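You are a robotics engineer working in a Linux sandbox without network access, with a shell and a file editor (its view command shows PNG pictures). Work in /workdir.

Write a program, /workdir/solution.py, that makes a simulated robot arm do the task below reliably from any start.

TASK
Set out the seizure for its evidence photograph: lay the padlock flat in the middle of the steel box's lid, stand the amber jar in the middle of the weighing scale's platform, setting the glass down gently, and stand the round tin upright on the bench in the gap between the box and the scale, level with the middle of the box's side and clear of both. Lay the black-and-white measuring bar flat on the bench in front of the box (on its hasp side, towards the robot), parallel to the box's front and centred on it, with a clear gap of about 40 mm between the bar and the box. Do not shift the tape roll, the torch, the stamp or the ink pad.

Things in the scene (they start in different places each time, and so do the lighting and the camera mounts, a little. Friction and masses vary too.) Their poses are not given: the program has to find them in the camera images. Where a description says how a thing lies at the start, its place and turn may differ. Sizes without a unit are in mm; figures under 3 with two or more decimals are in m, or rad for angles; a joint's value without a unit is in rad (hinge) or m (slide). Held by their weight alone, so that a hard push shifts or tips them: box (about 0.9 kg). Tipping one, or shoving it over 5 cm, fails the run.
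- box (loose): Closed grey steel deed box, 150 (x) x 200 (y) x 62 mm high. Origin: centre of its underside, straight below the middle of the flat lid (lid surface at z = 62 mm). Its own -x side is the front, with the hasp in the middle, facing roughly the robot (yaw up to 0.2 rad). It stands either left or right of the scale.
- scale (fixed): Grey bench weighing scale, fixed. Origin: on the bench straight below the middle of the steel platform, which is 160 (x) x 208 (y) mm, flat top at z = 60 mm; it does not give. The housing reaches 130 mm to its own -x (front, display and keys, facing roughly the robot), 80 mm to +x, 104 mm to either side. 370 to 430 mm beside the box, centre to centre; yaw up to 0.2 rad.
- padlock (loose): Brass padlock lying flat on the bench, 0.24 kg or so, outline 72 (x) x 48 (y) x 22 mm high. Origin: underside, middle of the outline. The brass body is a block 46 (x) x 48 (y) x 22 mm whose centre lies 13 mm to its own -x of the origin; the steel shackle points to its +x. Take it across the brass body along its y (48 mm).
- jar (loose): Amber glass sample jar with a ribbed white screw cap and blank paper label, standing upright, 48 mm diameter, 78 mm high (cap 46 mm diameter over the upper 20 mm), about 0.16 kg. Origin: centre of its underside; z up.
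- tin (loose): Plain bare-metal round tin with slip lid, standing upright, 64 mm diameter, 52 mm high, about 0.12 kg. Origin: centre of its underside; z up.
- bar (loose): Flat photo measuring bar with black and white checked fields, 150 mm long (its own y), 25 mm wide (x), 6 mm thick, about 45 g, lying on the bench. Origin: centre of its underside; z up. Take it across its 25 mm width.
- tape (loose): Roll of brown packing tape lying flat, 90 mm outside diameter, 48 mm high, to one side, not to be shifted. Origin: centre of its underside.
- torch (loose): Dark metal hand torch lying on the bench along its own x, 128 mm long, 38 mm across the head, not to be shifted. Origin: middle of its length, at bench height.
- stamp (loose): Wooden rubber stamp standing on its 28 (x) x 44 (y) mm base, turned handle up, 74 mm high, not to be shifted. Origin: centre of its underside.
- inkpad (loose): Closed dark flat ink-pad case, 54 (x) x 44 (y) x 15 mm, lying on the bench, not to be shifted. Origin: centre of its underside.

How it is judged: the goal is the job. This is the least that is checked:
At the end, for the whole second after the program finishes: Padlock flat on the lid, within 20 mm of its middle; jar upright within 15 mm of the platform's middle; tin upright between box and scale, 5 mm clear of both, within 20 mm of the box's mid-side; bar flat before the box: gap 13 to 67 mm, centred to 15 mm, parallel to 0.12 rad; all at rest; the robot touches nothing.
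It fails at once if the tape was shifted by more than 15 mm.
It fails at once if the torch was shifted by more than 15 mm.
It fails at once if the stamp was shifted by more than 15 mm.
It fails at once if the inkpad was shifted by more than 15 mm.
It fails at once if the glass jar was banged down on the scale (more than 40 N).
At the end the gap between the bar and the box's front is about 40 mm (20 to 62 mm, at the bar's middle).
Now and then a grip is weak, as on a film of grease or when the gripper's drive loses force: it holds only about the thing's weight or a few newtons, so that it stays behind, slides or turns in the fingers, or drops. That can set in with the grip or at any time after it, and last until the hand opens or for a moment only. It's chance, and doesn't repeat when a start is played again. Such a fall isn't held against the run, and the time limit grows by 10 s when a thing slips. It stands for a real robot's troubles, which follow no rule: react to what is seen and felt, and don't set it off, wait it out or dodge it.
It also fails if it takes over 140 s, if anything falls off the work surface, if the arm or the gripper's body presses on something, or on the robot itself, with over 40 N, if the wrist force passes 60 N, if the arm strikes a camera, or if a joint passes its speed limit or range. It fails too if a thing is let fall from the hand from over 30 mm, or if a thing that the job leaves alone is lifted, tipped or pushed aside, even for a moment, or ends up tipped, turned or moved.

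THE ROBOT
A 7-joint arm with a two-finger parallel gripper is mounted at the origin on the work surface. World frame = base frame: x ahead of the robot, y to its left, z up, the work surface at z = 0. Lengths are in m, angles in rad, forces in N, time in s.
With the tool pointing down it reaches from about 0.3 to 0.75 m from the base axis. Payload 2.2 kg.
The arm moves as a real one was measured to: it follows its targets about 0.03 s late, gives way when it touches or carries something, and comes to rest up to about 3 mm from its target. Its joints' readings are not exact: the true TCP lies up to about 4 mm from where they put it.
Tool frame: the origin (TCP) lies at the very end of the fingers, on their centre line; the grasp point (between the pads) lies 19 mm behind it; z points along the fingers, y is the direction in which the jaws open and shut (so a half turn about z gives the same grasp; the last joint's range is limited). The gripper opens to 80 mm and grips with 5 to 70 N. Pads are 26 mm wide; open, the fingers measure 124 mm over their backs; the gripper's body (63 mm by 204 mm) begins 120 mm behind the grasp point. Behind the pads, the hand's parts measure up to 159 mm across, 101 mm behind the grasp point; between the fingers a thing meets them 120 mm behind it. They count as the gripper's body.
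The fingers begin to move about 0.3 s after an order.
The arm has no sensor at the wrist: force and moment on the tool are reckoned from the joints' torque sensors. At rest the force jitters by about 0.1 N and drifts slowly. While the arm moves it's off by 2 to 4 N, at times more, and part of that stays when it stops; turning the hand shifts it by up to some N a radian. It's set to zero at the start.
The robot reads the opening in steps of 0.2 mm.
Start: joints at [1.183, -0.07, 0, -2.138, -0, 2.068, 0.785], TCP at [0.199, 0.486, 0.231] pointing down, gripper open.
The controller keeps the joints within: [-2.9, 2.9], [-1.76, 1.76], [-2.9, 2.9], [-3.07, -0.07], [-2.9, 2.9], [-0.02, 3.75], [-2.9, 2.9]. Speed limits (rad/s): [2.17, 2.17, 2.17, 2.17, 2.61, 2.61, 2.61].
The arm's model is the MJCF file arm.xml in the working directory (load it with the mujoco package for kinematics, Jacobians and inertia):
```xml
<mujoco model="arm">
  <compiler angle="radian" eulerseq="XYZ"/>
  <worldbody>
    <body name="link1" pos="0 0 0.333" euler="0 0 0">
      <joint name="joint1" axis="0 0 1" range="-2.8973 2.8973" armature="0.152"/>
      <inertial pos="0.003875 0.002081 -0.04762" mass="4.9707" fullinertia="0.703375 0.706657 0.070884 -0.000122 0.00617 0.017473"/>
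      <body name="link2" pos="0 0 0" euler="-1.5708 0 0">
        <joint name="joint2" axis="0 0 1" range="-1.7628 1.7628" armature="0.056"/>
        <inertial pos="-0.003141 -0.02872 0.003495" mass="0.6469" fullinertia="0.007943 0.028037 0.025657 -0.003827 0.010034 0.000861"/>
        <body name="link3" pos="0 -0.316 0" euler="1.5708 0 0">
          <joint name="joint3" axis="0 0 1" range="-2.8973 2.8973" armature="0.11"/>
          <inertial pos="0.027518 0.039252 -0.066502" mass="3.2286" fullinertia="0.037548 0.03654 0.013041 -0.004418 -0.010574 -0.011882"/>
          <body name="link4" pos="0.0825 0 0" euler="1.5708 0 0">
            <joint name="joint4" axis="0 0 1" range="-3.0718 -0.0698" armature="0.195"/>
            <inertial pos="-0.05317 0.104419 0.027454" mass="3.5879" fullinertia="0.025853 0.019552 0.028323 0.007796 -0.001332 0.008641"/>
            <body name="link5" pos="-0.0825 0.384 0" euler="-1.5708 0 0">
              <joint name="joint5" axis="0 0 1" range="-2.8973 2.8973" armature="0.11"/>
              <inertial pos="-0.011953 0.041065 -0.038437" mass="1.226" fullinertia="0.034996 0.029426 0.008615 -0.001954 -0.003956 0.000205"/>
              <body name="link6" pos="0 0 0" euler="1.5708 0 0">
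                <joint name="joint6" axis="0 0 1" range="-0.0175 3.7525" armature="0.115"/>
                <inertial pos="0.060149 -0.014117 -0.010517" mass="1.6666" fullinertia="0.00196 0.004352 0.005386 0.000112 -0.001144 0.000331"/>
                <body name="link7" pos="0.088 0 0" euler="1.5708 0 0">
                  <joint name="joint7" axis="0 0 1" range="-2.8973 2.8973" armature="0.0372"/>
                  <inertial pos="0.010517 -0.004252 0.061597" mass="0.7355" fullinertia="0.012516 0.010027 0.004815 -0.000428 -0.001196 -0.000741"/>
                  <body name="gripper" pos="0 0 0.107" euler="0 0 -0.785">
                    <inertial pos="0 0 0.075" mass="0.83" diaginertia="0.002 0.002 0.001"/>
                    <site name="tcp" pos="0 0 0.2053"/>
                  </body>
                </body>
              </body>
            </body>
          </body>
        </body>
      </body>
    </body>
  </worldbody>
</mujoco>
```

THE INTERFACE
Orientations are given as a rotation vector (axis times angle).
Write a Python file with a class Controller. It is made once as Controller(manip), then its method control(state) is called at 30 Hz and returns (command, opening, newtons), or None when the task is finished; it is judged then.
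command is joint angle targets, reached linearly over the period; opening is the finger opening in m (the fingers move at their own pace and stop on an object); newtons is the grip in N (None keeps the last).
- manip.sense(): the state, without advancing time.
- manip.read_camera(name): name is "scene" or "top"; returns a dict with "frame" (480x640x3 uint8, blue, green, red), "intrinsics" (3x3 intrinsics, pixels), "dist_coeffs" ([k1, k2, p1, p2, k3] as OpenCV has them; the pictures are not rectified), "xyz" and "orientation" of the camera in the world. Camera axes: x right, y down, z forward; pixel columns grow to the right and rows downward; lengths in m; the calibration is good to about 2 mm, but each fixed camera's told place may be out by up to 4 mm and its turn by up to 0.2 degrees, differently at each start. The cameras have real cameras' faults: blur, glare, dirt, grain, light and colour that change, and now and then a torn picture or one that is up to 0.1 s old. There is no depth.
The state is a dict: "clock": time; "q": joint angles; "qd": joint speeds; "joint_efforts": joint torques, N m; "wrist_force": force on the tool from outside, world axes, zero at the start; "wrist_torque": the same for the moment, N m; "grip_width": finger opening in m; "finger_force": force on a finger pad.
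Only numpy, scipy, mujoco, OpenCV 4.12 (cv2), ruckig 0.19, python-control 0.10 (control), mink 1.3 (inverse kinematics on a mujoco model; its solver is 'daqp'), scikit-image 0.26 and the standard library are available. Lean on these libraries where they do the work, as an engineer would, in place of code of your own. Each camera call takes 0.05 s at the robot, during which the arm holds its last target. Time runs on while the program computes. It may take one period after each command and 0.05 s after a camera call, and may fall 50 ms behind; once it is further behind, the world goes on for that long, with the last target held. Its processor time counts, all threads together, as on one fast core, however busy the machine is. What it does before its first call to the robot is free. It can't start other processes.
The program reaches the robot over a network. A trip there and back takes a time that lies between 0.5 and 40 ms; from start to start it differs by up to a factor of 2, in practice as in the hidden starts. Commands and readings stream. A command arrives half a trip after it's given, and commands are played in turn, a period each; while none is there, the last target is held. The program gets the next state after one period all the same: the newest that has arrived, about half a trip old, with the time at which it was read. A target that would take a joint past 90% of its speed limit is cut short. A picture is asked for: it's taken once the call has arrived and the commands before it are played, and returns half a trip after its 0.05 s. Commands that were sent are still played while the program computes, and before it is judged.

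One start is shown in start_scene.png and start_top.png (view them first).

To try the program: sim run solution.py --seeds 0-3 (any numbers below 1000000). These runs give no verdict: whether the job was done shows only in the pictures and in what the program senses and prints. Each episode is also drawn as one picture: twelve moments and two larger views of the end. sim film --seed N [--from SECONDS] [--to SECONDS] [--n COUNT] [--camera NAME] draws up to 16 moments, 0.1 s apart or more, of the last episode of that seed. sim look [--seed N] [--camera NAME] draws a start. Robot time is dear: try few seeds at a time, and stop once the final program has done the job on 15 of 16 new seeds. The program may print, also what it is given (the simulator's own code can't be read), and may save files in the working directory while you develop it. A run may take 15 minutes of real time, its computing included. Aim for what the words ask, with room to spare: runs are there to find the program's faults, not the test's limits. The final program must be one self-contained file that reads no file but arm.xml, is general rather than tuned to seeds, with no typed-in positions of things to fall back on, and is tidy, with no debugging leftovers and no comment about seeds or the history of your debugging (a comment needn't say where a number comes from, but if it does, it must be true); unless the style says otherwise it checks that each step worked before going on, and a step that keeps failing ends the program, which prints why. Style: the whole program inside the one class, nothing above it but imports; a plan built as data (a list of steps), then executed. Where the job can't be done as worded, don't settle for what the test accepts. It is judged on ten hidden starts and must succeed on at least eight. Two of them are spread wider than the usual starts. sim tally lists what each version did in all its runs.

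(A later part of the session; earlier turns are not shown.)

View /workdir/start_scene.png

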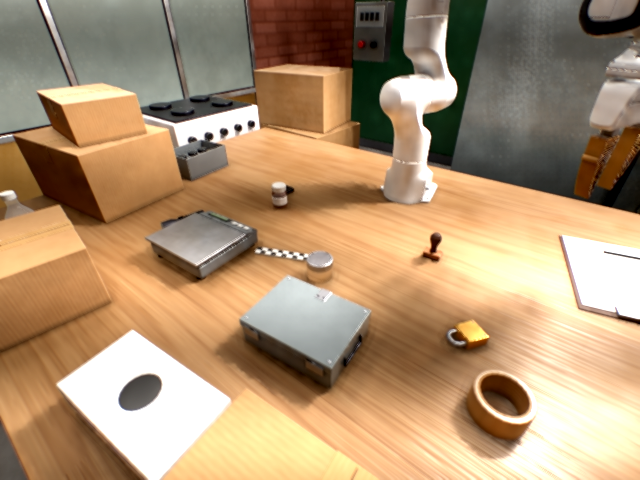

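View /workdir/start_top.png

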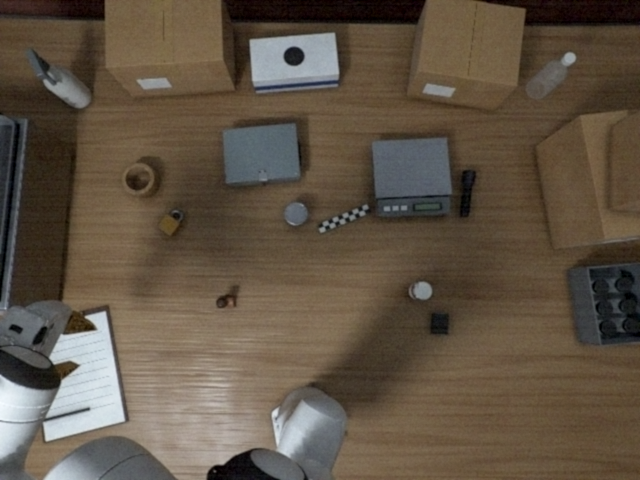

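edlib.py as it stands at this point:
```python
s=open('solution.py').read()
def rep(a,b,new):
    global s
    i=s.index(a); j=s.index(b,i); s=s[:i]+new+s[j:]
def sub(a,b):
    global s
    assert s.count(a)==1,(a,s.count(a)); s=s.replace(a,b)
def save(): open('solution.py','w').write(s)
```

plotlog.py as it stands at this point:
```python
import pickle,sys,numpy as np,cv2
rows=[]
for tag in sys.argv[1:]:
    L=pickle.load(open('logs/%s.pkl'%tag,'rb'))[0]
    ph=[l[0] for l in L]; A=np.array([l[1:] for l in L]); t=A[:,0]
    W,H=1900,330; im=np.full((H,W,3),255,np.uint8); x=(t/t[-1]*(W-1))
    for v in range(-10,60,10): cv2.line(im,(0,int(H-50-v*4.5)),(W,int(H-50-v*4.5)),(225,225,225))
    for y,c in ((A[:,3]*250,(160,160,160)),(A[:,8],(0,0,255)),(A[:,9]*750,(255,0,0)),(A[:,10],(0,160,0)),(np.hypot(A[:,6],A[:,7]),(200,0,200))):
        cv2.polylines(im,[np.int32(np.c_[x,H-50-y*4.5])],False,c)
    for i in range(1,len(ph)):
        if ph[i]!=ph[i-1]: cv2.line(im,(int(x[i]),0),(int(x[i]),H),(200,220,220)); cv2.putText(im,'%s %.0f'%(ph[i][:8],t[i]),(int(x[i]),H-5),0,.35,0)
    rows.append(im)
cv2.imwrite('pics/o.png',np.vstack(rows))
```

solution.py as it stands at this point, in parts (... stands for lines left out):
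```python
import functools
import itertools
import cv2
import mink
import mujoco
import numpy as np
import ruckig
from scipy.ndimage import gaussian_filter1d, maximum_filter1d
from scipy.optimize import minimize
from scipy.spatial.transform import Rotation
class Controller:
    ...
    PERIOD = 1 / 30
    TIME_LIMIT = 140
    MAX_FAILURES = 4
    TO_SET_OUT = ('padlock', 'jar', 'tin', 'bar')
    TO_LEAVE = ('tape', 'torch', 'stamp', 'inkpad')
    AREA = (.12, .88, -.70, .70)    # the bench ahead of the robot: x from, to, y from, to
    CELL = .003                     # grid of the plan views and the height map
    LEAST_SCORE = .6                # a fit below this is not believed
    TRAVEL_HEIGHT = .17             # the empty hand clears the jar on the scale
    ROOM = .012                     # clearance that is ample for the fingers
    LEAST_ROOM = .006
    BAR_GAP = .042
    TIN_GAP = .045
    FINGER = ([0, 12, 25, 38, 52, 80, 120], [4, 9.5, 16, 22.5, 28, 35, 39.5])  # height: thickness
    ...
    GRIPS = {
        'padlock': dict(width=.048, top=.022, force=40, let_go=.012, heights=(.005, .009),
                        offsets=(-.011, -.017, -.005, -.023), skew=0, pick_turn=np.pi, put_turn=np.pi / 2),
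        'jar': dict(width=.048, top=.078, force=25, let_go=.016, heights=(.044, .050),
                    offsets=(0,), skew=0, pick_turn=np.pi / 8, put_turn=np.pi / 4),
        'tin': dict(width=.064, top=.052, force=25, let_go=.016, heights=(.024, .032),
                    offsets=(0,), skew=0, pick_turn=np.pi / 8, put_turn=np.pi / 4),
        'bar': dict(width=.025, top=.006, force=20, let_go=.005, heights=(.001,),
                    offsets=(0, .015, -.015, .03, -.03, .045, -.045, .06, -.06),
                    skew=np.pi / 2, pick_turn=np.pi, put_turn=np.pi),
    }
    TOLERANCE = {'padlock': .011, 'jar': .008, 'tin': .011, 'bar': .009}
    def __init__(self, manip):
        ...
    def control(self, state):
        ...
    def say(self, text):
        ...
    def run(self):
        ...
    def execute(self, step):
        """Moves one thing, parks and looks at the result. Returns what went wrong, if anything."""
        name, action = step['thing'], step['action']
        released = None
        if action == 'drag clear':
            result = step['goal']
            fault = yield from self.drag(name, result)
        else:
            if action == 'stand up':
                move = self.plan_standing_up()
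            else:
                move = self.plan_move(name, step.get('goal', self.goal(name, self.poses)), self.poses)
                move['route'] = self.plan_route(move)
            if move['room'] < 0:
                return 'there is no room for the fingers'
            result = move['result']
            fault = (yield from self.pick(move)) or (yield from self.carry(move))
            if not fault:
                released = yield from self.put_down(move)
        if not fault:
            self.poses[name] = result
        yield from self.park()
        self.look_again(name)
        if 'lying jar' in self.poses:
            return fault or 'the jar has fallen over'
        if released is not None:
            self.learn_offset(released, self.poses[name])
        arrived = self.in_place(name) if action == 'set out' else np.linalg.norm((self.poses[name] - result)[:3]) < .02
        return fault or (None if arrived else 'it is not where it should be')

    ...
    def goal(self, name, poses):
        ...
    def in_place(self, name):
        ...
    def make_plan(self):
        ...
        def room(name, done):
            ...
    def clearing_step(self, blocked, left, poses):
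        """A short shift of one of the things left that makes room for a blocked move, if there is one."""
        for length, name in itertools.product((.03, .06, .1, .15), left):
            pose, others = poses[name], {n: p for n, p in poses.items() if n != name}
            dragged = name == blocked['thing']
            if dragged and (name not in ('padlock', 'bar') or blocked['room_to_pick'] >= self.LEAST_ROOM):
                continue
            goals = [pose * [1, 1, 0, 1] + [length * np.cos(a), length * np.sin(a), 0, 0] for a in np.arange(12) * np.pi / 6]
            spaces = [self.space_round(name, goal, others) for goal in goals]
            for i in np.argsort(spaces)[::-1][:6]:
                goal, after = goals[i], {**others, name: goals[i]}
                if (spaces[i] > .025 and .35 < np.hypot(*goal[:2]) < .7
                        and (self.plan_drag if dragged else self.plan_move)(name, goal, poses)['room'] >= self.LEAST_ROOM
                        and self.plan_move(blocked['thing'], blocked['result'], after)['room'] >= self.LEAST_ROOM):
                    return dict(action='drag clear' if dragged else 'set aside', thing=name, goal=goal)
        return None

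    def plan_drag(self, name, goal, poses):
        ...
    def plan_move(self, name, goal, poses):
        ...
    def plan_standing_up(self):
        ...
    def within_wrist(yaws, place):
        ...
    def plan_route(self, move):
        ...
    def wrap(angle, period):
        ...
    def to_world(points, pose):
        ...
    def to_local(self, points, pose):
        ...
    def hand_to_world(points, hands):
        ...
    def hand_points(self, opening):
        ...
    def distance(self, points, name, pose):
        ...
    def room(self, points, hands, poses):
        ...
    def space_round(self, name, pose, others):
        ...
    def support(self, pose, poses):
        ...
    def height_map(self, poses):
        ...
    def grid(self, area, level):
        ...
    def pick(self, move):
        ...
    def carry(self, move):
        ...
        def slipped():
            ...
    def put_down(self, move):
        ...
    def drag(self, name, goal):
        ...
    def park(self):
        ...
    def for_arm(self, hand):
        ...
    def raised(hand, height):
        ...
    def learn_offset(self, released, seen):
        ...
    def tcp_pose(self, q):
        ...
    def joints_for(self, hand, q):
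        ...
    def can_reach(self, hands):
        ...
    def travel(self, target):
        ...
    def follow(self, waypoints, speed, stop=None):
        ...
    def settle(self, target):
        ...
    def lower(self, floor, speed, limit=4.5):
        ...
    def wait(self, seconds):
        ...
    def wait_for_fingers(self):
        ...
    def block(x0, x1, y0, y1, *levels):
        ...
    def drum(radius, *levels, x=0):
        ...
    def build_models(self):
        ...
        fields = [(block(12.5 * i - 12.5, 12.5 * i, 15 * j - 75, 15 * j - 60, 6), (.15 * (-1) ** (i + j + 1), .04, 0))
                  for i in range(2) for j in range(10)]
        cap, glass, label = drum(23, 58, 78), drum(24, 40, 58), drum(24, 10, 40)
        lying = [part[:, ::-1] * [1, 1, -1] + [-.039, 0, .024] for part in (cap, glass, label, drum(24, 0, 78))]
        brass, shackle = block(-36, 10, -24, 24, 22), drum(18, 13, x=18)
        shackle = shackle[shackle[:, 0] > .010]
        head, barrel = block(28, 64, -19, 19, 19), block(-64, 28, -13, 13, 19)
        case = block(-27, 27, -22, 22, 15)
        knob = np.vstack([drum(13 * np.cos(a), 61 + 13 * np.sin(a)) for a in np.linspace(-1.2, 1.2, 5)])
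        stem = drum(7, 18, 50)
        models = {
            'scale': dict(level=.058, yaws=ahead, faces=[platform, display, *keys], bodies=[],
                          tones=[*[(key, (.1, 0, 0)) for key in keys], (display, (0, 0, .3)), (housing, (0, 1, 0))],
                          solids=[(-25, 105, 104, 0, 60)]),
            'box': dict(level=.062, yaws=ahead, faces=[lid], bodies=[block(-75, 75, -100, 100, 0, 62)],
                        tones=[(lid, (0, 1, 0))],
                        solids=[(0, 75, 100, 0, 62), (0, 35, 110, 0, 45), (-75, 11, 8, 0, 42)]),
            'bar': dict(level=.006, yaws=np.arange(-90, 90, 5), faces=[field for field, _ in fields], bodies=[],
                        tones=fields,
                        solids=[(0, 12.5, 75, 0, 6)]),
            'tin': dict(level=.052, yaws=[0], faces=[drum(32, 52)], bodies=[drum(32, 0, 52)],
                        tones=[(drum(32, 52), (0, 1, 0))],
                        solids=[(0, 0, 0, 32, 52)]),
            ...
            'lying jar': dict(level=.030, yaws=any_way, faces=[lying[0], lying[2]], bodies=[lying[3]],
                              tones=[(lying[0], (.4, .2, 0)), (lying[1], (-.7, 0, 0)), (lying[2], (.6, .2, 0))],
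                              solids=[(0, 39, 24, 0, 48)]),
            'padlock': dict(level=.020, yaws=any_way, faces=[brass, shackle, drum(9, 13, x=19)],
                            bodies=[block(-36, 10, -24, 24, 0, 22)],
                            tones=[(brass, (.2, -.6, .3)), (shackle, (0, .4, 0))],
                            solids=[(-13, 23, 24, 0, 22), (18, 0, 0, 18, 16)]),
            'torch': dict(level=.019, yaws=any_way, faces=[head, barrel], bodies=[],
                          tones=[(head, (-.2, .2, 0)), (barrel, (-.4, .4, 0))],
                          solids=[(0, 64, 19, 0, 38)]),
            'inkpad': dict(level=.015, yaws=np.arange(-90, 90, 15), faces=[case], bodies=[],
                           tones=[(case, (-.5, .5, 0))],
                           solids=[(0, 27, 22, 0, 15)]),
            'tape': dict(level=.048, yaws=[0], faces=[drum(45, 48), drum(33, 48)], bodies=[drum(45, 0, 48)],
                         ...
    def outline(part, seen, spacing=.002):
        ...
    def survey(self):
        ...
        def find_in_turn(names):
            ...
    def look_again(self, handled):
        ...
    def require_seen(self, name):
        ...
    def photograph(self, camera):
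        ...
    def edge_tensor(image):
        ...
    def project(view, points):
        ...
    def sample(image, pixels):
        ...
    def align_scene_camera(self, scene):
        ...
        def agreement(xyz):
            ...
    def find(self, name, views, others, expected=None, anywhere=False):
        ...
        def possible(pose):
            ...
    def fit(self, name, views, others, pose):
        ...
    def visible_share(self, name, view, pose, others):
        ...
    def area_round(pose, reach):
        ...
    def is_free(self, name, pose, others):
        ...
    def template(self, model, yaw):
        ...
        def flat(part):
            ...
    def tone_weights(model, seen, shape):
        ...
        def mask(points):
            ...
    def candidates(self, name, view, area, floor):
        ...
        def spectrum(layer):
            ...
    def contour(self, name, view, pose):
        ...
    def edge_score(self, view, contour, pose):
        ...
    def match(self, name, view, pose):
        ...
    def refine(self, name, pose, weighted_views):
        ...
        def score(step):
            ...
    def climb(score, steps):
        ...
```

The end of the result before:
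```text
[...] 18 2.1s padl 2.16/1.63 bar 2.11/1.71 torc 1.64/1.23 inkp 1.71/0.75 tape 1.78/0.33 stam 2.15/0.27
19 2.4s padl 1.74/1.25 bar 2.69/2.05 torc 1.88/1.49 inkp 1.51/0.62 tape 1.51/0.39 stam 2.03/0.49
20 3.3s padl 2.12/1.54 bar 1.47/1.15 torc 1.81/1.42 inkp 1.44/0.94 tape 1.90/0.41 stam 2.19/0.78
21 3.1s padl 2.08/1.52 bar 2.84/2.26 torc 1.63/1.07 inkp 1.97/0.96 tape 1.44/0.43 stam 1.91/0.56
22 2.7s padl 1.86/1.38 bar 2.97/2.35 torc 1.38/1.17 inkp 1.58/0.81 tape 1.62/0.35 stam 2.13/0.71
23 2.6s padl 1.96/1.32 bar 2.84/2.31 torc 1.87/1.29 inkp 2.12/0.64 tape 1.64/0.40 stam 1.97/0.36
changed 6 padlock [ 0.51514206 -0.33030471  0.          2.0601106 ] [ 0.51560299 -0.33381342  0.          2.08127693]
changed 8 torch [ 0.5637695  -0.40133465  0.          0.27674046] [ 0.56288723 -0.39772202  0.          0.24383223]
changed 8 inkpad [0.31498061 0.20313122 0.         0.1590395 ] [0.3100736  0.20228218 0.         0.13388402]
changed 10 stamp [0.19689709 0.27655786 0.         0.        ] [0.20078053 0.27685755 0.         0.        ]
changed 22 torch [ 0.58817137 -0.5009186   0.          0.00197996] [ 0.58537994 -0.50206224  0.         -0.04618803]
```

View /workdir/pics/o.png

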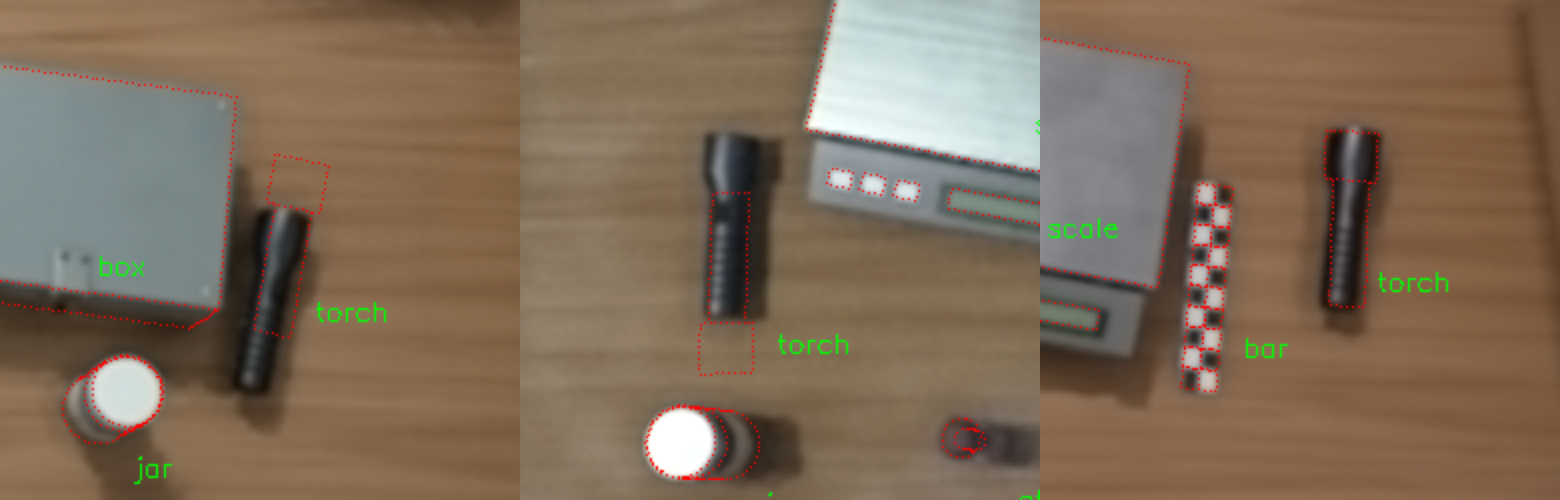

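```bash
cd /workdir; cat > ed8.py <<'E'
from edlib import *
sub("faces=[head, barrel], bodies=[],","faces=torch_edges, bodies=[],")
sub("        case = block(","""        torch_edges = [*[block(-64, 22, y, y, 19) for y in (-13, 13)], block(-64, -64, -13, 13, 19),
                       *[block(34, 64, y, y, 19) for y in (-19, 19)], block(64, 64, -19, 19, 19)]
        case = block(""")
save()
E
python ed8.py; cat > ts.py <<'E'
import numpy as np,time,sys,solution,collections,cv2
cv2.setNumThreads(1)
np.set_printoptions(precision=3,suppress=True)
c=solution.Controller(None); q0=np.array([1.183,-.07,0,-2.138,0,2.068,.785]); c.parked=c.tcp_pose(q0)
def layout(r):
    U=r.uniform
    while 1:
        s=r.choice([-1,1]); m=U(-.1,.1); d=U(.36,.44); x=U(.56,.72)
        P={'scale':np.array([x+U(-.03,.03),m+s*d/2,0,U(-.25,.25)]),'box':np.array([x+U(-.03,.03),m-s*d/2,0,U(-.25,.25)])}
        if max(np.hypot(*p[:2]) for p in P.values())<.79: break
    s=r.choice([-1,1]); t=r.choice([-1,1])
    for n,xr,yr,w in [('tape',(.5,.62),(.42*s,.58*s),0),('torch',(.5,.62),(-.42*s,-.58*s),.4),('stamp',(.2,.37),(.13*t,.35*t),0),('inkpad',(.2,.37),(-.13*t,-.35*t),.4)]+[(n,(.27,.57),(-.5,.5),3.14) for n in c.TO_SET_OUT]:
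        for k in range(999):
            p=np.array([U(*xr),U(*sorted(yr)),0,U(-w,w)])
            if c.space_round(n,p,P)>.015 and all(c.space_round(o,P[o],{n:p})>.015 for o in P) and (n not in c.TO_SET_OUT or .4<np.hypot(*p[:2])<.7): break
        P[n]=p
    return P
def play(g):
    n=0
    for _ in g:
        n+=1; global mv,last,tilt; mv=max(mv,(np.abs(c.q-last)*30/[2.17,2.17,2.17,2.17,2.61,2.61,2.61]).max()); last=c.q
    return n/30
cnt=collections.Counter(); ims=[]
for seed in range(int(sys.argv[1]),int(sys.argv[2])):
    r=np.random.default_rng(seed); c.poses=layout(r); c.q=last=q0; c.hand=c.parked; mv=0; t=time.time(); msg=''; over=0
    im=c.height_map(c.poses); im=np.uint8(np.dstack([im[...,0]*2000+(im[...,0]>0)*60]*3))
    try:
        if len(sys.argv)>3:
            del c.poses['jar']; sc=c.poses['scale']
            while 1:
                p=sc+[r.uniform(-.3,.0),r.uniform(-.25,.25),0,r.uniform(-3,3)]
                if c.space_round('lying jar',p,c.poses)>.02: break
            c.poses['lying jar']=p; m=c.plan_standing_up(); msg='room %.3f %.1fs'%(m['room'],time.time()-t); cnt[m['room']>0]+=1
            for g in (c.travel(c.raised(m['start'],.04)),c.follow([m['start']],.1),c.follow(m['route'],.2),c.follow([m['end']],.1),c.travel(c.parked)): play(g)
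            if m['room']<0 or mv>.85: print(seed,msg,mv)
            continue
        plan=c.make_plan(); tp=time.time()-t; rooms=[]
        for st in plan:
            n=st['thing']; cnt[st['action']]+=1
            if st['action']=='drag clear':
                m=c.plan_drag(n,st['goal'],c.poses); m['route']=[m['start']]; m['result']=st['goal']
            else:
                m=c.plan_move(n,st.get('goal',c.goal(n,c.poses)),c.poses); m['route']=c.plan_route(m)
                if m['route'][:,2].max()>.075 and n in('tin','bar'): cnt['high '+n]+=1
                for o in c.TO_LEAVE:
                    if c.distance(m['route'][:,:3]*[1,1,0],o,c.poses[o]).min()<.02: cnt['over '+o]+=1
                cv2.polylines(im,[np.int32((m['route'][:,:2]-c.AREA[::2])/c.CELL)],False,{'jar':(0,0,255),'tin':(255,255,0),'bar':(255,255,255),'padlock':(0,255,255)}[n])
            rooms.append(m['room'])
            for g in (c.travel(c.raised(m['start'],.04)),c.follow([m['start']],.1),c.follow(m['route'],.2),c.follow([m['end']],.1),c.travel(c.parked)): play(g)
            c.poses[n]=m['result']
        if min(rooms)<.006 or mv>.85 or tp>2: print(seed,'%.1fs'%tp,[(s['action'],s['thing']) for s in plan],np.array(rooms),round(mv,2))
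        ims.append(im)
    except RuntimeError as e: print(seed,'ERR',e,'%.1f'%(time.time()-t)); cnt['err']+=1
print(cnt)
if len(ims)>=16 and sys.argv[1]=='0': cv2.imwrite('pics/o.png',np.vstack([np.hstack(ims[k:k+8]) for k in (0,8)]))
E
export OMP_NUM_THREADS=1; python ts.py 0 50 >a.txt & python ts.py 50 100 >b.txt & python ts.py 0 40 lying > c.txt & python tv.py | sed 's/scal.*torc/torc/; s/inkp .*//' | tr '\n' ' '; wait; cat a.txt b.txt c.txt
```

View /workdir/pics/o.png

```text
 0 2.3s torc 1.86/0.92   1 2.2s torc 1.98/1.00   2 2.2s torc 2.26/0.90   3 2.2s torc 1.99/0.86   4 2.2s torc 1.39/1.02   5 2.2s torc 2.14/0.99   6 2.5s torc 2.16/0.77   7 2.4s torc 2.21/0.82   8 3.5s torc 1.90/0.67   9 3.4s torc 1.98/0.98  10 2.5s torc 2.17/0.94  11 2.8s torc 2.08/0.97  12 2.6s torc 1.85/0.70  13 2.4s torc 1.12/1.02  14 2.4s torc 2.33/0.94  15 2.6s torc 2.42/1.34  16 2.7s torc 1.83/0.97  17 2.7s torc 1.88/0.95  18 2.9s torc 2.19/0.72  19 2.6s torc 2.29/0.90  20 2.3s torc 2.34/1.04  21 2.9s torc 1.72/1.27  22 3.8s torc 1.79/0.64  23 2.9s torc 2.42/0.97  changed 4 torch [ 0.59059606 -0.44805752  0.         -0.1962004 ] [ 0.55192155 -0.43309182  0.         -0.2108457 ] changed 12 torch [ 0.60485829 -0.45730637  0.         -0.17069615] [ 0.60066384 -0.45641447  0.         -0.17948962] changed 13 torch [ 0.47770832  0.4384112   0.         -3.14201957] [ 0.51710192  0.42294609  0.         -0.03787913] 0 0.6s [('set out', 'padlock'), ('set out', 'jar'), ('set out', 'tin'), ('set out', 'bar')] [0.013 0.013 0.008 0.006] 0.59
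1 0.4s [('set out', 'padlock'), ('set out', 'jar'), ('set out', 'tin'), ('set out', 'bar')] [0.013 0.013 0.008 0.006] 0.65
2 0.4s [('set out', 'padlock'), ('set out', 'jar'), ('set out', 'tin'), ('set out', 'bar')] [0.013 0.013 0.008 0.006] 0.62
3 0.6s [('set out', 'padlock'), ('set out', 'jar'), ('set out', 'tin'), ('set out', 'bar')] [0.013 0.013 0.008 0.006] 0.61
4 0.5s [('set out', 'padlock'), ('set out', 'jar'), ('set out', 'tin'), ('set out', 'bar')] [0.013 0.013 0.008 0.006] 0.65
5 0.4s [('set out', 'padlock'), ('set out', 'jar'), ('set out', 'tin'), ('set out', 'bar')] [0.013 0.013 0.008 0.006] 0.58
6 0.5s [('set out', 'padlock'), ('set out', 'jar'), ('set out', 'tin'), ('set out', 'bar')] [0.012 0.013 0.008 0.006] 0.65
7 0.5s [('drag clear', 'padlock'), ('set out', 'padlock'), ('set out', 'jar'), ('set out', 'tin'), ('set out', 'bar')] [0.021 0.01  0.013 0.008 0.006] 0.65
8 0.7s [('set out', 'padlock'), ('set out', 'jar'), ('set out', 'tin'), ('set out', 'bar')] [0.013 0.013 0.008 0.006] 0.65
9 0.3s [('set out', 'padlock'), ('set out', 'jar'), ('set out', 'tin'), ('set out', 'bar')] [0.013 0.013 0.008 0.006] 0.65
10 0.5s [('set out', 'padlock'), ('set out', 'jar'), ('set out', 'tin'), ('set out', 'bar')] [0.013 0.013 0.008 0.006] 0.65
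11 0.6s [('set out', 'padlock'), ('set out', 'jar'), ('set out', 'tin'), ('set out', 'bar')] [0.011 0.013 0.008 0.006] 0.6
12 0.4s [('set out', 'padlock'), ('set out', 'jar'), ('set out', 'tin'), ('set out', 'bar')] [0.013 0.013 0.008 0.006] 0.65
13 0.6s [('set out', 'padlock'), ('set out', 'jar'), ('set out', 'tin'), ('set out', 'bar')] [0.013 0.013 0.008 0.006] 0.65
14 0.5s [('set out', 'padlock'), ('set out', 'jar'), ('set out', 'tin'), ('set out', 'bar')] [0.013 0.013 0.008 0.006] 0.61
15 0.5s [('set out', 'padlock'), ('set out', 'jar'), ('set out', 'tin'), ('set out', 'bar')] [0.013 0.013 0.008 0.006] 0.65
16 0.6s [('set out', 'padlock'), ('set out', 'jar'), ('set out', 'tin'), ('set out', 'bar')] [0.013 0.013 0.008 0.006] 0.64
19 0.5s [('set out', 'padlock'), ('set out', 'jar'), ('set out', 'tin'), ('set out', 'bar')] [0.013 0.013 0.008 0.006] 0.63
21 0.5s [('drag clear', 'padlock'), ('set out', 'padlock'), ('set out', 'jar'), ('set out', 'tin'), ('set out', 'bar')] [0.027 0.01  0.013 0.008 0.006] 0.65
23 0.6s [('set out', 'padlock'), ('set out', 'jar'), ('set out', 'tin'), ('set out', 'bar')] [0.013 0.013 0.008 0.006] 0.65
24 0.4s [('set out', 'padlock'), ('set out', 'jar'), ('set out', 'tin'), ('set out', 'bar')] [0.013 0.013 0.008 0.006] 0.65
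26 0.5s [('set out', 'padlock'), ('set out', 'jar'), ('set out', 'tin'), ('set out', 'bar')] [0.013 0.013 0.008 0.006] 0.65
27 0.5s [('set out', 'padlock'), ('set out', 'jar'), ('set out', 'tin'), ('set out', 'bar')] [0.013 0.013 0.008 0.006] 0.65
28 0.8s [('set out', 'padlock'), ('set out', 'jar'), ('set out', 'tin'), ('set out', 'bar')] [0.013 0.013 0.008 0.006] 0.65
29 0.7s [('set out', 'padlock'), ('set out', 'jar'), ('set out', 'tin'), ('set out', 'bar')] [0.013 0.013 0.008 0.006] 0.61
31 0.6s [('set out', 'padlock'), ('set out', 'jar'), ('set out', 'tin'), ('set out', 'bar')] [0.013 0.013 0.008 0.006] 0.65
33 0.4s [('set out', 'padlock'), ('set out', 'jar'), ('set out', 'tin'), ('set out', 'bar')] [0.013 0.013 0.008 0.006] 0.65
34 0.5s [('set out', 'padlock'), ('set out', 'jar'), ('set out', 'tin'), ('set out', 'bar')] [0.013 0.013 0.008 0.006] 0.64
35 0.4s [('set out', 'padlock'), ('set out', 'jar'), ('set out', 'tin'), ('set out', 'bar')] [0.012 0.013 0.008 0.006] 0.61
38 0.4s [('set out', 'padlock'), ('set out', 'jar'), ('set out', 'tin'), ('set out', 'bar')] [0.013 0.013 0.008 0.006] 0.62
40 0.5s [('set out', 'padlock'), ('set out', 'jar'), ('set out', 'tin'), ('set out', 'bar')] [0.013 0.013 0.008 0.006] 0.62
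42 0.4s [('set out', 'padlock'), ('set out', 'jar'), ('set out', 'tin'), ('set out', 'bar')] [0.013 0.013 0.008 0.006] 0.65
43 0.4s [('set out', 'padlock'), ('set out', 'jar'), ('set out', 'tin'), ('set out', 'bar')] [0.013 0.013 0.008 0.006] 0.65
44 0.5s [('set out', 'padlock'), ('set out', 'jar'), ('set out', 'tin'), ('set out', 'bar')] [0.013 0.013 0.008 0.006] 0.65
45 0.5s [('set out', 'padlock'), ('set out', 'jar'), ('set out', 'tin'), ('set out', 'bar')] [0.013 0.013 0.008 0.006] 0.65
46 0.5s [('set out', 'padlock'), ('set out', 'jar'), ('set out', 'tin'), ('set out', 'bar')] [0.013 0.013 0.008 0.006] 0.65
48 0.7s [('set out', 'padlock'), ('set out', 'jar'), ('set out', 'tin'), ('set out', 'bar')] [0.013 0.013 0.008 0.006] 0.63
49 0.5s [('set out', 'padlock'), ('set out', 'jar'), ('set out', 'tin'), ('set out', 'bar')] [0.013 0.013 0.008 0.006] 0.61
Counter({'set out': 200, 'high bar': 12, 'high tin': 8, 'drag clear': 3, 'over torch': 1})
50 0.4s [('set out', 'jar'), ('set out', 'padlock'), ('set out', 'tin'), ('set out', 'bar')] [0.013 0.013 0.008 0.006] 0.63
51 0.4s [('set out', 'padlock'), ('set out', 'jar'), ('set out', 'tin'), ('set out', 'bar')] [0.013 0.013 0.008 0.006] 0.65
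52 0.4s [('set out', 'padlock'), ('set out', 'jar'), ('set out', 'tin'), ('set out', 'bar')] [0.013 0.013 0.008 0.006] 0.65
53 0.3s [('set out', 'padlock'), ('set out', 'jar'), ('set out', 'tin'), ('set out', 'bar')] [0.013 0.013 0.008 0.006] 0.61
54 0.5s [('set out', 'padlock'), ('set out', 'jar'), ('set out', 'tin'), ('set out', 'bar')] [0.013 0.013 0.008 0.006] 0.61
55 0.5s [('drag clear', 'padlock'), ('set out', 'padlock'), ('set out', 'jar'), ('set out', 'tin'), ('set out', 'bar')] [0.034 0.013 0.013 0.008 0.006] 0.6
56 0.5s [('set out', 'padlock'), ('set out', 'jar'), ('set out', 'tin'), ('set out', 'bar')] [0.013 0.013 0.008 0.006] 0.62
57 0.5s [('set out', 'padlock'), ('set out', 'jar'), ('set out', 'tin'), ('set out', 'bar')] [0.013 0.013 0.008 0.006] 0.61
58 0.5s [('set out', 'padlock'), ('set out', 'jar'), ('set out', 'tin'), ('set out', 'bar')] [0.013 0.013 0.008 0.006] 0.61
59 0.4s [('set out', 'padlock'), ('set out', 'jar'), ('set out', 'tin'), ('set out', 'bar')] [0.013 0.013 0.008 0.006] 0.64
60 0.4s [('set out', 'padlock'), ('set out', 'jar'), ('set out', 'tin'), ('set out', 'bar')] [0.013 0.013 0.008 0.006] 0.65
61 0.5s [('drag clear', 'padlock'), ('set out', 'padlock'), ('set out', 'jar'), ('set out', 'tin'), ('set out', 'bar')] [0.037 0.013 0.013 0.008 0.006] 0.58
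62 0.5s [('set out', 'padlock'), ('set out', 'jar'), ('set out', 'tin'), ('set out', 'bar')] [0.013 0.013 0.008 0.006] 0.63
63 0.4s [('set out', 'padlock'), ('set out', 'jar'), ('set out', 'tin'), ('set out', 'bar')] [0.013 0.013 0.008 0.006] 0.6
67 0.4s [('set out', 'padlock'), ('set out', 'jar'), ('set out', 'tin'), ('set out', 'bar')] [0.013 0.013 0.008 0.006] 0.65
68 0.4s [('set out', 'padlock'), ('set out', 'jar'), ('set out', 'tin'), ('set out', 'bar')] [0.013 0.013 0.008 0.006] 0.65
69 0.7s [('set out', 'padlock'), ('set out', 'jar'), ('set out', 'tin'), ('set out', 'bar')] [0.013 0.013 0.008 0.006] 0.59
70 0.5s [('set out', 'padlock'), ('set out', 'jar'), ('set out', 'tin'), ('set out', 'bar')] [0.013 0.013 0.008 0.006] 0.65
71 0.6s [('set out', 'padlock'), ('set out', 'jar'), ('set out', 'tin'), ('set out', 'bar')] [0.013 0.013 0.008 0.006] 0.6
73 0.6s [('set out', 'jar'), ('set out', 'tin'), ('set out', 'padlock'), ('set out', 'bar')] [0.013 0.008 0.013 0.006] 0.65
76 0.5s [('set out', 'padlock'), ('set out', 'jar'), ('set out', 'tin'), ('set out', 'bar')] [0.013 0.013 0.008 0.006] 0.61
77 0.5s [('set out', 'padlock'), ('set out', 'jar'), ('set out', 'tin'), ('set out', 'bar')] [0.013 0.013 0.008 0.006] 0.61
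78 0.4s [('set out', 'padlock'), ('set out', 'jar'), ('set out', 'tin'), ('set out', 'bar')] [0.013 0.013 0.008 0.006] 0.65
79 0.6s [('set out', 'padlock'), ('set out', 'jar'), ('set out', 'tin'), ('set out', 'bar')] [0.012 0.013 0.008 0.006] 0.59
80 0.6s [('set out', 'padlock'), ('set out', 'jar'), ('set out', 'tin'), ('set out', 'bar')] [0.01  0.013 0.008 0.006] 0.65
81 0.3s [('set out', 'padlock'), ('set out', 'jar'), ('set out', 'tin'), ('set out', 'bar')] [0.013 0.013 0.008 0.006] 0.65
82 0.4s [('set out', 'padlock'), ('set out', 'jar'), ('set out', 'tin'), ('set out', 'bar')] [0.013 0.013 0.008 0.006] 0.65
83 0.5s [('set out', 'padlock'), ('set out', 'jar'), ('set out', 'tin'), ('set out', 'bar')] [0.013 0.013 0.008 0.006] 0.65
84 0.5s [('set out', 'padlock'), ('set out', 'jar'), ('set out', 'tin'), ('set out', 'bar')] [0.013 0.013 0.008 0.006] 0.65
85 0.4s [('set out', 'padlock'), ('set out', 'jar'), ('set out', 'tin'), ('set out', 'bar')] [0.013 0.013 0.008 0.006] 0.65
86 0.5s [('drag clear', 'padlock'), ('set out', 'padlock'), ('set out', 'jar'), ('set out', 'tin'), ('set out', 'bar')] [0.026 0.013 0.013 0.008 0.006] 0.64
87 0.5s [('set out', 'padlock'), ('set out', 'jar'), ('set out', 'tin'), ('set out', 'bar')] [0.013 0.013 0.008 0.006] 0.65
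89 0.4s [('set out', 'padlock'), ('set out', 'jar'), ('set out', 'tin'), ('set out', 'bar')] [0.013 0.013 0.008 0.006] 0.65
90 0.4s [('set out', 'padlock'), ('set out', 'jar'), ('set out', 'tin'), ('set out', 'bar')] [0.013 0.013 0.008 0.006] 0.61
91 0.5s [('set out', 'padlock'), ('set out', 'jar'), ('set out', 'tin'), ('set out', 'bar')] [0.013 0.013 0.008 0.006] 0.64
92 0.4s [('drag clear', 'padlock'), ('set out', 'padlock'), ('set out', 'jar'), ('set out', 'tin'), ('set out', 'bar')] [0.031 0.013 0.013 0.008 0.006] 0.65
93 0.6s [('set out', 'padlock'), ('set out', 'jar'), ('set out', 'tin'), ('set out', 'bar')] [0.013 0.013 0.008 0.006] 0.63
94 0.5s [('set out', 'padlock'), ('set out', 'jar'), ('set out', 'tin'), ('set out', 'bar')] [0.013 0.013 0.008 0.006] 0.65
95 0.4s [('set out', 'padlock'), ('set out', 'jar'), ('set out', 'tin'), ('set out', 'bar')] [0.013 0.013 0.008 0.006] 0.65
96 0.5s [('set out', 'padlock'), ('set out', 'jar'), ('set out', 'tin'), ('set out', 'bar')] [0.013 0.013 0.008 0.006] 0.61
97 0.6s [('set out', 'padlock'), ('set out', 'jar'), ('set out', 'tin'), ('set out', 'bar')] [0.013 0.013 0.008 0.006] 0.65
99 0.5s [('set out', 'padlock'), ('set out', 'jar'), ('set out', 'tin'), ('set out', 'bar')] [0.013 0.013 0.008 0.006] 0.65
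Counter({'set out': 200, 'high tin': 11, 'drag clear': 5, 'high bar': 4})
4 room -0.008 0.2s 0.5363984674329527
6 ERR the fallen jar cannot be reached with a leaning hand 0.2
7 ERR the fallen jar cannot be reached with a leaning hand 0.1
26 ERR the fallen jar cannot be reached with a leaning hand 0.2
Counter({np.True_: 36, 'err': 3, np.False_: 1})
```

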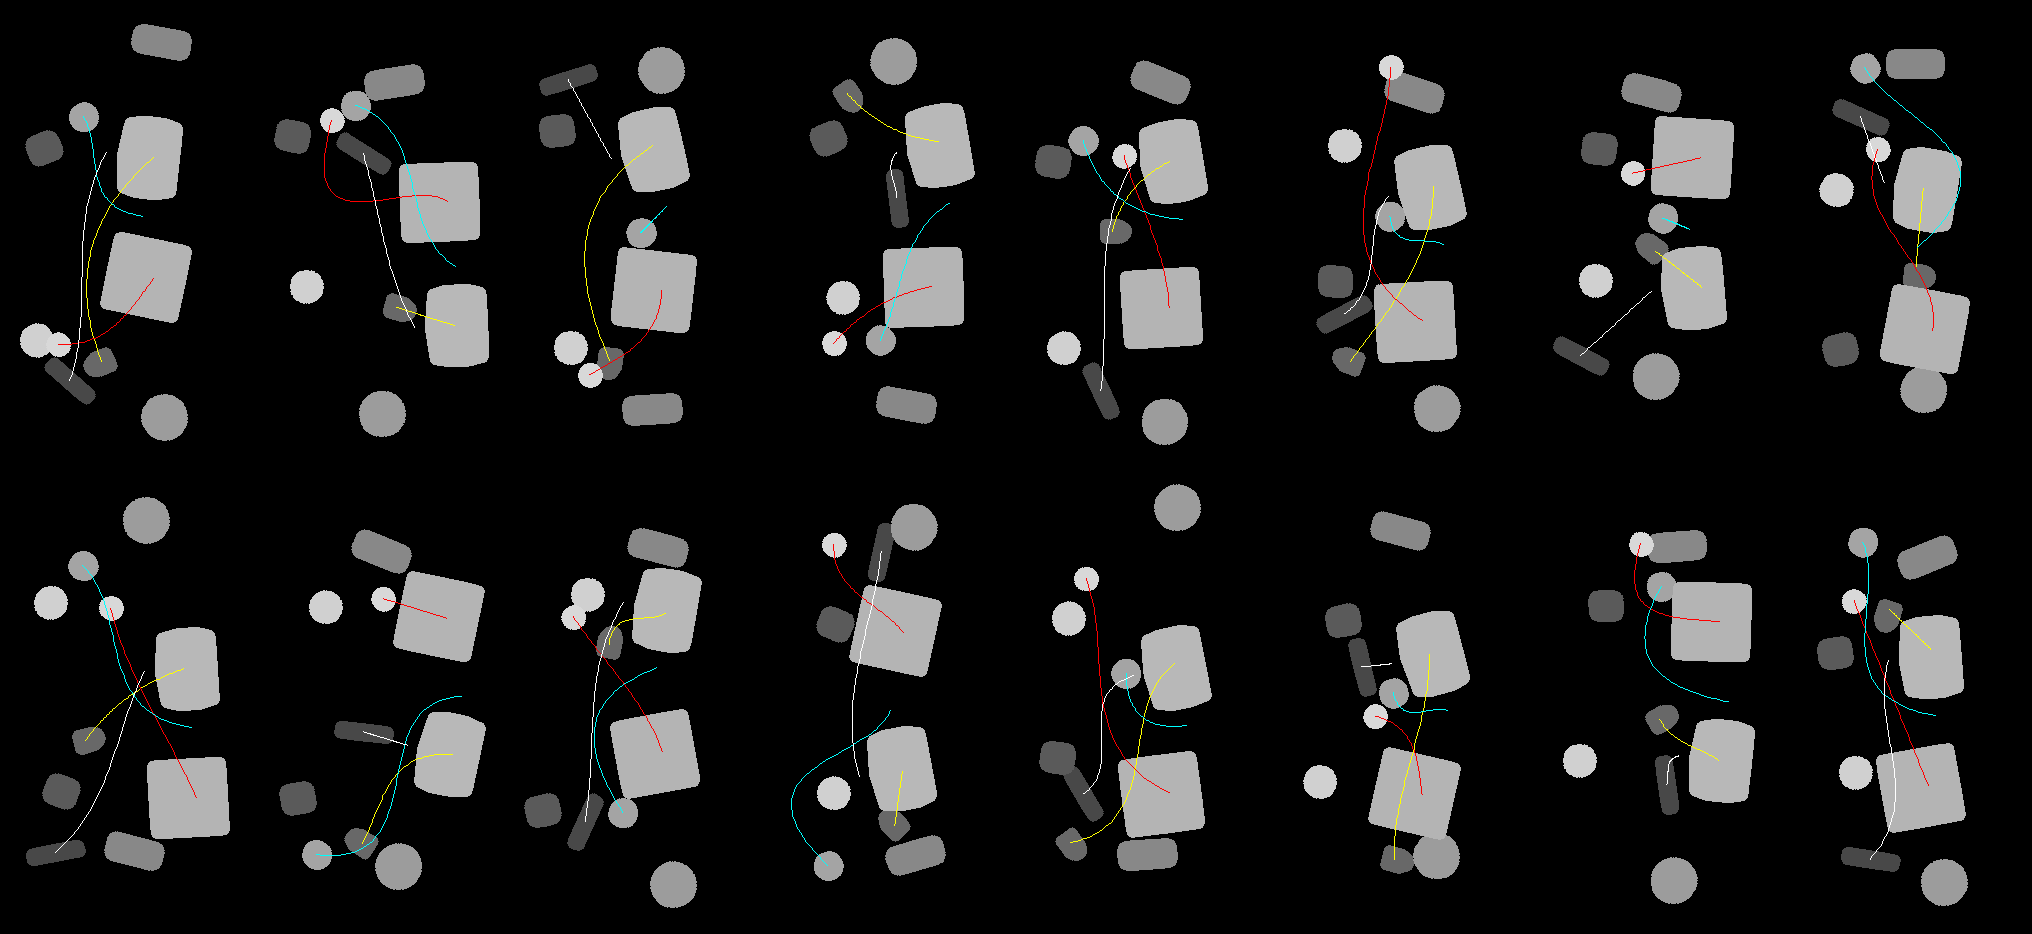

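```bash
cd /workdir; cat > testtail.py <<'E'

Dev = Controller
class Controller(Dev):
    def survey(s):
        if not s.poses: super().survey()
    def run(s):
        s.q=np.array(s.state['q']); s.hand=s.parked=s.tcp_pose(s.q); s.survey()
        b=s.poses['box']; s.opening=.02; s.phase='probe x'
        for y in PROBE:
            a=np.array([*s.to_world(np.array([-.075-.01-.05,y,.005]),b),b[3]+np.pi/2,0])
            if y==PROBE[0]: yield from s.travel(a)
            else: yield from s.follow([a],.1)
            ex=np.array([np.cos(b[3]),np.sin(b[3]),0,0,0])
            for i in range(130):
                s.hand=s.hand+ex*.0003; s.q=s.joints_for(s.hand,s.q); yield
                if s.state['finger_force']>.3 or s.state['wrist_force'][:2]@ex[:2]<-7: break
            print('probe',y,-s.to_local(s.tcp_pose(s.state['q'])[:3],b)[0]-.085,s.state['finger_force'],s.state['wrist_force'])
            yield from s.follow([a],.1)
        for act,n,d in STEPS:
            s.say(str((yield from s.execute(dict(action=act,thing=n,goal=s.poses[n]+d)))))
        j=s.poses['jar']; s.opening=0.001; s.phase='topple jar'
        best=max(np.arange(12)*np.pi/6,key=lambda t:min(s.space_round('jar',j+[k*np.cos(t),k*np.sin(t),0,0],{n:p for n,p in s.poses.items() if n!='jar'}) for k in (-.06,.05,.1)))
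        d=np.array([np.cos(best),np.sin(best),0,0,0]); a=np.array([j[0],j[1],.068,s.wrap(best+np.pi/2,np.pi),0])
        yield from s.travel(a-d*.045); yield from s.follow([a+d*.035],.12); yield from s.park(); s.look_again('jar'); print(best,j,s.txt,s.poses.get('lying jar')); s.txt=''
        yield from super().run()
E
(cat solution.py devtail.py; echo "PROBE=(.0,.02,.05); STEPS=[('drag clear','padlock',[-.04,0,0,0]),('set aside','tin',[-.05,-.05,0,0])]"; cat testtail.py) > test.py; sim run test.py --seeds 1
```

```text
seed 1: ran (115.92 s, 6.03 s of it while the program computed)
  peaks (forces smoothed over 0.04 s; joint_speed as a share of its limit): {'wrist_N': 12.67, 'joint_speed': 0.68}
  printed:
    probe 0.0 0.026166985487327002 0.36895172903314233 [1.27369527 3.01975728 0.38662109]
    probe 0.02 0.026188285976898082 0.3145773592405021 [2.12545346 3.45353498 0.61400942]
    probe 0.05 0.026168207935182944 0.3540489636361599 [ 0.83600253  2.68475629 -0.28654504]
           padlock err [-181.8  172.2  -62. ] 1.337 off [0. 0.] box [-0.1 -0.2]  |  padl 2.13/1.31
      29.5 s  None
           tin err [-226.6  139.8    0. ] -0.179 off [ 2.5 -2.5] box [-0.1 -0.2]  w61.8 f25 fmin25 w61.8 dz-1.4 F9.7 |  tin 2.67/0.68
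      42.3 s  None
    2.6179938779914944 [ 0.27867918 -0.31136391  0.          0.        ]  jar 2.22/0.47 lyin 0.65/0.51 None
      50.2 s  plan: set out padlock, set out jar, set out tin, set out bar
           padlock err [-2.6  1.8  0. ] -1.555 off [ 3.2 -2. ] box [-0.1 -0.2]  w45.8 f40 fmin40 w45.8 dz0.6 F5.7 |  padl 2.14/1.64
      64.6 s  set out padlock: done
           jar err [-3.8 -0.5  0. ] 0.03 off [ 3.6 -2.9] box [-0.1 -0.2]  w45.1 f25 fmin25 w45.1 dz1.4 F5.4 |  jar 2.43/0.46 lyin 0.47/0.44
      81.9 s  set out jar: done
           tin err [-1.8  1.1  0. ] -0.179 off [ 3.8 -2.8] box [-0.1 -0.2]  w61.8 f25 fmin13 w60.9 dz0.0 F12.3 |  tin 2.53/0.69
      97.3 s  set out tin: done
           bar err [-0.5  4.7  0. ] -0.006 off [ 3.4 -2.9] box [-0.2 -0.2]  w21.1 f20 fmin20 w20.9 dz1.2 F5.7 |  bar 2.74/2.08
     113.8 s  set out bar: done
     113.8 s  everything is set out
    tag 1799219579560370705
seed 1 drawn, picture: /workdir/pics/film_36_1.png
1 run
```

```bash
cd /workdir; python - <<'E'
from edlib import *
sub(", (0, 35, 110, 0, 45), (-75, 11, 8, 0, 42)]),",", (0, 35, 110, 0, 45)]),")
save()
E
cat > testtail.py <<'E'

Dev = Controller
class Controller(Dev):
    def survey(s):
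        if not s.poses: super().survey()
    def run(s):
        s.q=np.array(s.state['q']); s.hand=s.parked=s.tcp_pose(s.q); s.survey(); s.thing='jar'; s.note=''
        sc=s.poses['scale']; side=np.sign(s.poses['box'][1]-sc[1])
        g=np.append(s.to_world(np.array([-.05,side*.100,.06]),sc),sc[3])
        m=s.plan_move('jar',g,s.poses); m['route']=s.plan_route(m)
        d=s.to_world(np.array([0,side*.012,0]),sc*[0,0,0,1]); m['end'][:3]+=d; m['route'][-1,:3]+=d; m['release']=.08
        f=(yield from s.pick(m)) or (yield from s.carry(m))
        if not f:
            yield from s.follow([s.raised(m['end'],.006)],.1); s.opening=.08; yield from s.wait_for_fingers()
        yield from s.park(); s.look_again('jar'); print(s.txt,s.poses.get('lying jar'),s.poses.get('jar')); s.txt=''
        yield from super().run()
E
cat solution.py devtail.py testtail.py > test.py; sim run test.py --seeds 30-32
```

```text
seed 30: ran (89.61 s, 4.25 s of it while the program computed)
  peaks (forces smoothed over 0.04 s; joint_speed as a share of its limit): {'wrist_N': 6.15, 'joint_speed': 0.7}
  printed:
     jar 1.38/0.67 lyin 2.78/1.41 [ 0.642393   -0.08027212  0.          1.39674036] None
      13.8 s  plan: stand up jar
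           jar err [-86.1 196.8 -60. ] 0.145 off [ 2.2 -0.4] box [-0.  -0.1]  w45.6 f25 fmin25 w45.6 dz-0.9 F2.4 |  jar 3.04/0.70 lyin 0.79/0.76
      29.3 s  stand up jar: done
      29.3 s  plan: set out padlock, set out jar, set out tin, set out bar
           padlock err [-2.5 -4.2  0. ] -0.027 off [2.5 2.6] box [ 0.  -0.1]  w45.8 f40 fmin40 w45.8 dz-0.3 F5.0 |  padl 2.05/1.46
      42.3 s  set out padlock: done
           jar err [-1.5  2.6  0. ] 0.145 off [3.5 1.6] box [0. 0.]  w45.3 f25 fmin25 w45.3 dz-0.2 F4.8 |  jar 2.07/0.69 lyin 0.76/0.65
      57.6 s  set out jar: done
           tin err [-2.8  1.3  0. ] 0.001 off [4.4 1.9] box [ 0.  -0.1]  w61.8 f25 fmin25 w61.8 dz0.6 F8.0 |  tin 3.24/0.72
      72.1 s  set out tin: done
           bar err [-1.5 -1.   0. ] -0.002 off [4.5 1.9] box [ 0.4 -0.2]  w22.6 f20 fmin20 w22.6 dz1.0 F13.4 |  bar 3.01/2.09
      87.5 s  set out bar: done
      87.5 s  everything is set out
    tag 1799219730570967925
seed 31: ran (82.75 s, 6.32 s of it while the program computed)
  peaks (forces smoothed over 0.04 s; joint_speed as a share of its limit): {'wrist_N': 5.53, 'joint_speed': 0.68}
  printed:
     bar 2.52/1.90 jar 0.68/0.59 lyin 0.66/0.46 None [ 0.67501437 -0.08557666  0.062       0.        ]
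      15.0 s  plan: set out padlock, set out jar, set out tin, set out bar
           padlock err [-251.1 -144.9  -62. ] -0.103 off [0. 0.] box [-0.3  0.1]  w45.8 f40 fmin0 w0.5 |  padl 2.24/0.56
      26.6 s  set out padlock: it slipped
      26.6 s  plan: set out padlock, set out jar, set out tin, set out bar
           padlock err [ 0.3 -1.5  0. ] 1.531 off [-0.9  0. ] box [-0.3  0.1]  w45.1 f40 fmin40 w45.1 dz0.1 F2.8 |  padl 1.98/1.42
      41.5 s  set out padlock: done
           jar err [  15.9 -322.     2. ] 0.125 off [-0.9  0. ] box [-0.3  0.1]  w0.5 f0 |  jar 0.95/0.60 lyin 0.65/0.46
      51.0 s  set out jar: the fingers closed to 1 mm
      51.0 s  plan: set out jar, set out tin, set out bar
           jar err [  15.7 -322.1    2. ] 0.125 off [-0.9  0. ] box [-0.3  0.1]  w0.5 f0 |  jar 0.94/0.60 lyin 0.64/0.45
      60.9 s  set out jar: the fingers closed to 1 mm
      60.9 s  plan: set out jar, set out tin, set out bar
           jar err [  15.7 -321.9    2. ] 0.125 off [-0.9  0. ] box [-0.4  0.1]  w0.5 f0 |  jar 0.94/0.59 lyin 0.65/0.45
      70.7 s  set out jar: the fingers closed to 1 mm
      70.7 s  plan: set out jar, set out tin, set out bar
           jar err [  15.6 -322.1    2. ] 0.125 off [-0.9  0. ] box [-0.4  0.1]  w0.5 f0 |  jar 0.94/0.59 lyin 0.62/0.46
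      80.4 s  set out jar: the fingers closed to 1 mm
      80.4 s  giving up: the jar keeps failing, last: the fingers closed to 1 mm
    tag 1799219730418330360
seed 32: ran (100.23 s, 6.07 s of it while the program computed)
  peaks (forces smoothed over 0.04 s; joint_speed as a share of its limit): {'wrist_N': 6.47, 'joint_speed': 0.71}
  printed:
     jar 0.80/0.66 lyin 2.22/1.42 [ 0.63113948  0.05906244  0.         -1.51222338] None
      15.8 s  plan: stand up jar
           jar err [   3.4 -186.   -60. ] -0.072 off [-0. -0.] box [-0.4  0.1]  w45.6 f25 fmin25 w45.6 dz0.1 F1.7 |  jar 2.82/0.64 lyin 0.71/0.59
      31.0 s  stand up jar: done
      31.0 s  plan: set out padlock, set out jar, set out tin, set out bar
           padlock err [-302.   631.9  -62. ] 0.338 off [-0. -0.] box [-0.4  0.1]  w45.8 f40 fmin0 w0.5 |  padl 2.26/1.49
      40.3 s  set out padlock: it slipped
      40.3 s  plan: set out padlock, set out jar, set out tin, set out bar
           padlock err [-1.7  7.8  0. ] -0.004 off [ 0.4 -5.6] box [-0.4  0.1]  w45.3 f40 fmin40 w45.3 dz-0.1 F2.7 |  padl 1.84/1.45
      56.2 s  set out padlock: done
           jar err [-0.7 -0.4  0. ] -0.072 off [ 0.6 -5.7] box [-0.4  0.1]  w44.4 f25 fmin25 w44.4 dz-1.2 F4.1 |  jar 2.05/0.35 lyin 0.54/0.34
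      70.8 s  set out jar: done
           tin err [-2.  -0.3  0. ] 0.001 off [ 0.9 -5.7] box [-0.3  0.1]  w61.2 f25 fmin25 w61.2 dz0.4 F5.5 |  tin 2.41/0.43
      85.1 s  set out tin: done
           bar err [-0.9 -0.7  0. ] -0.001 off [ 0.7 -5.7] box [0.2 0.1]  w21.1 f20 fmin20 w21.1 dz1.1 F4.7 |  bar 2.83/1.97
      97.9 s  set out bar: done
      97.9 s  everything is set out
    tag 1799219730297506170
seed 30 drawn, picture: /workdir/pics/film_39_30.png
seed 31 drawn, picture: /workdir/pics/film_39_31.png
seed 32 drawn, picture: /workdir/pics/film_39_32.png
3 run
```

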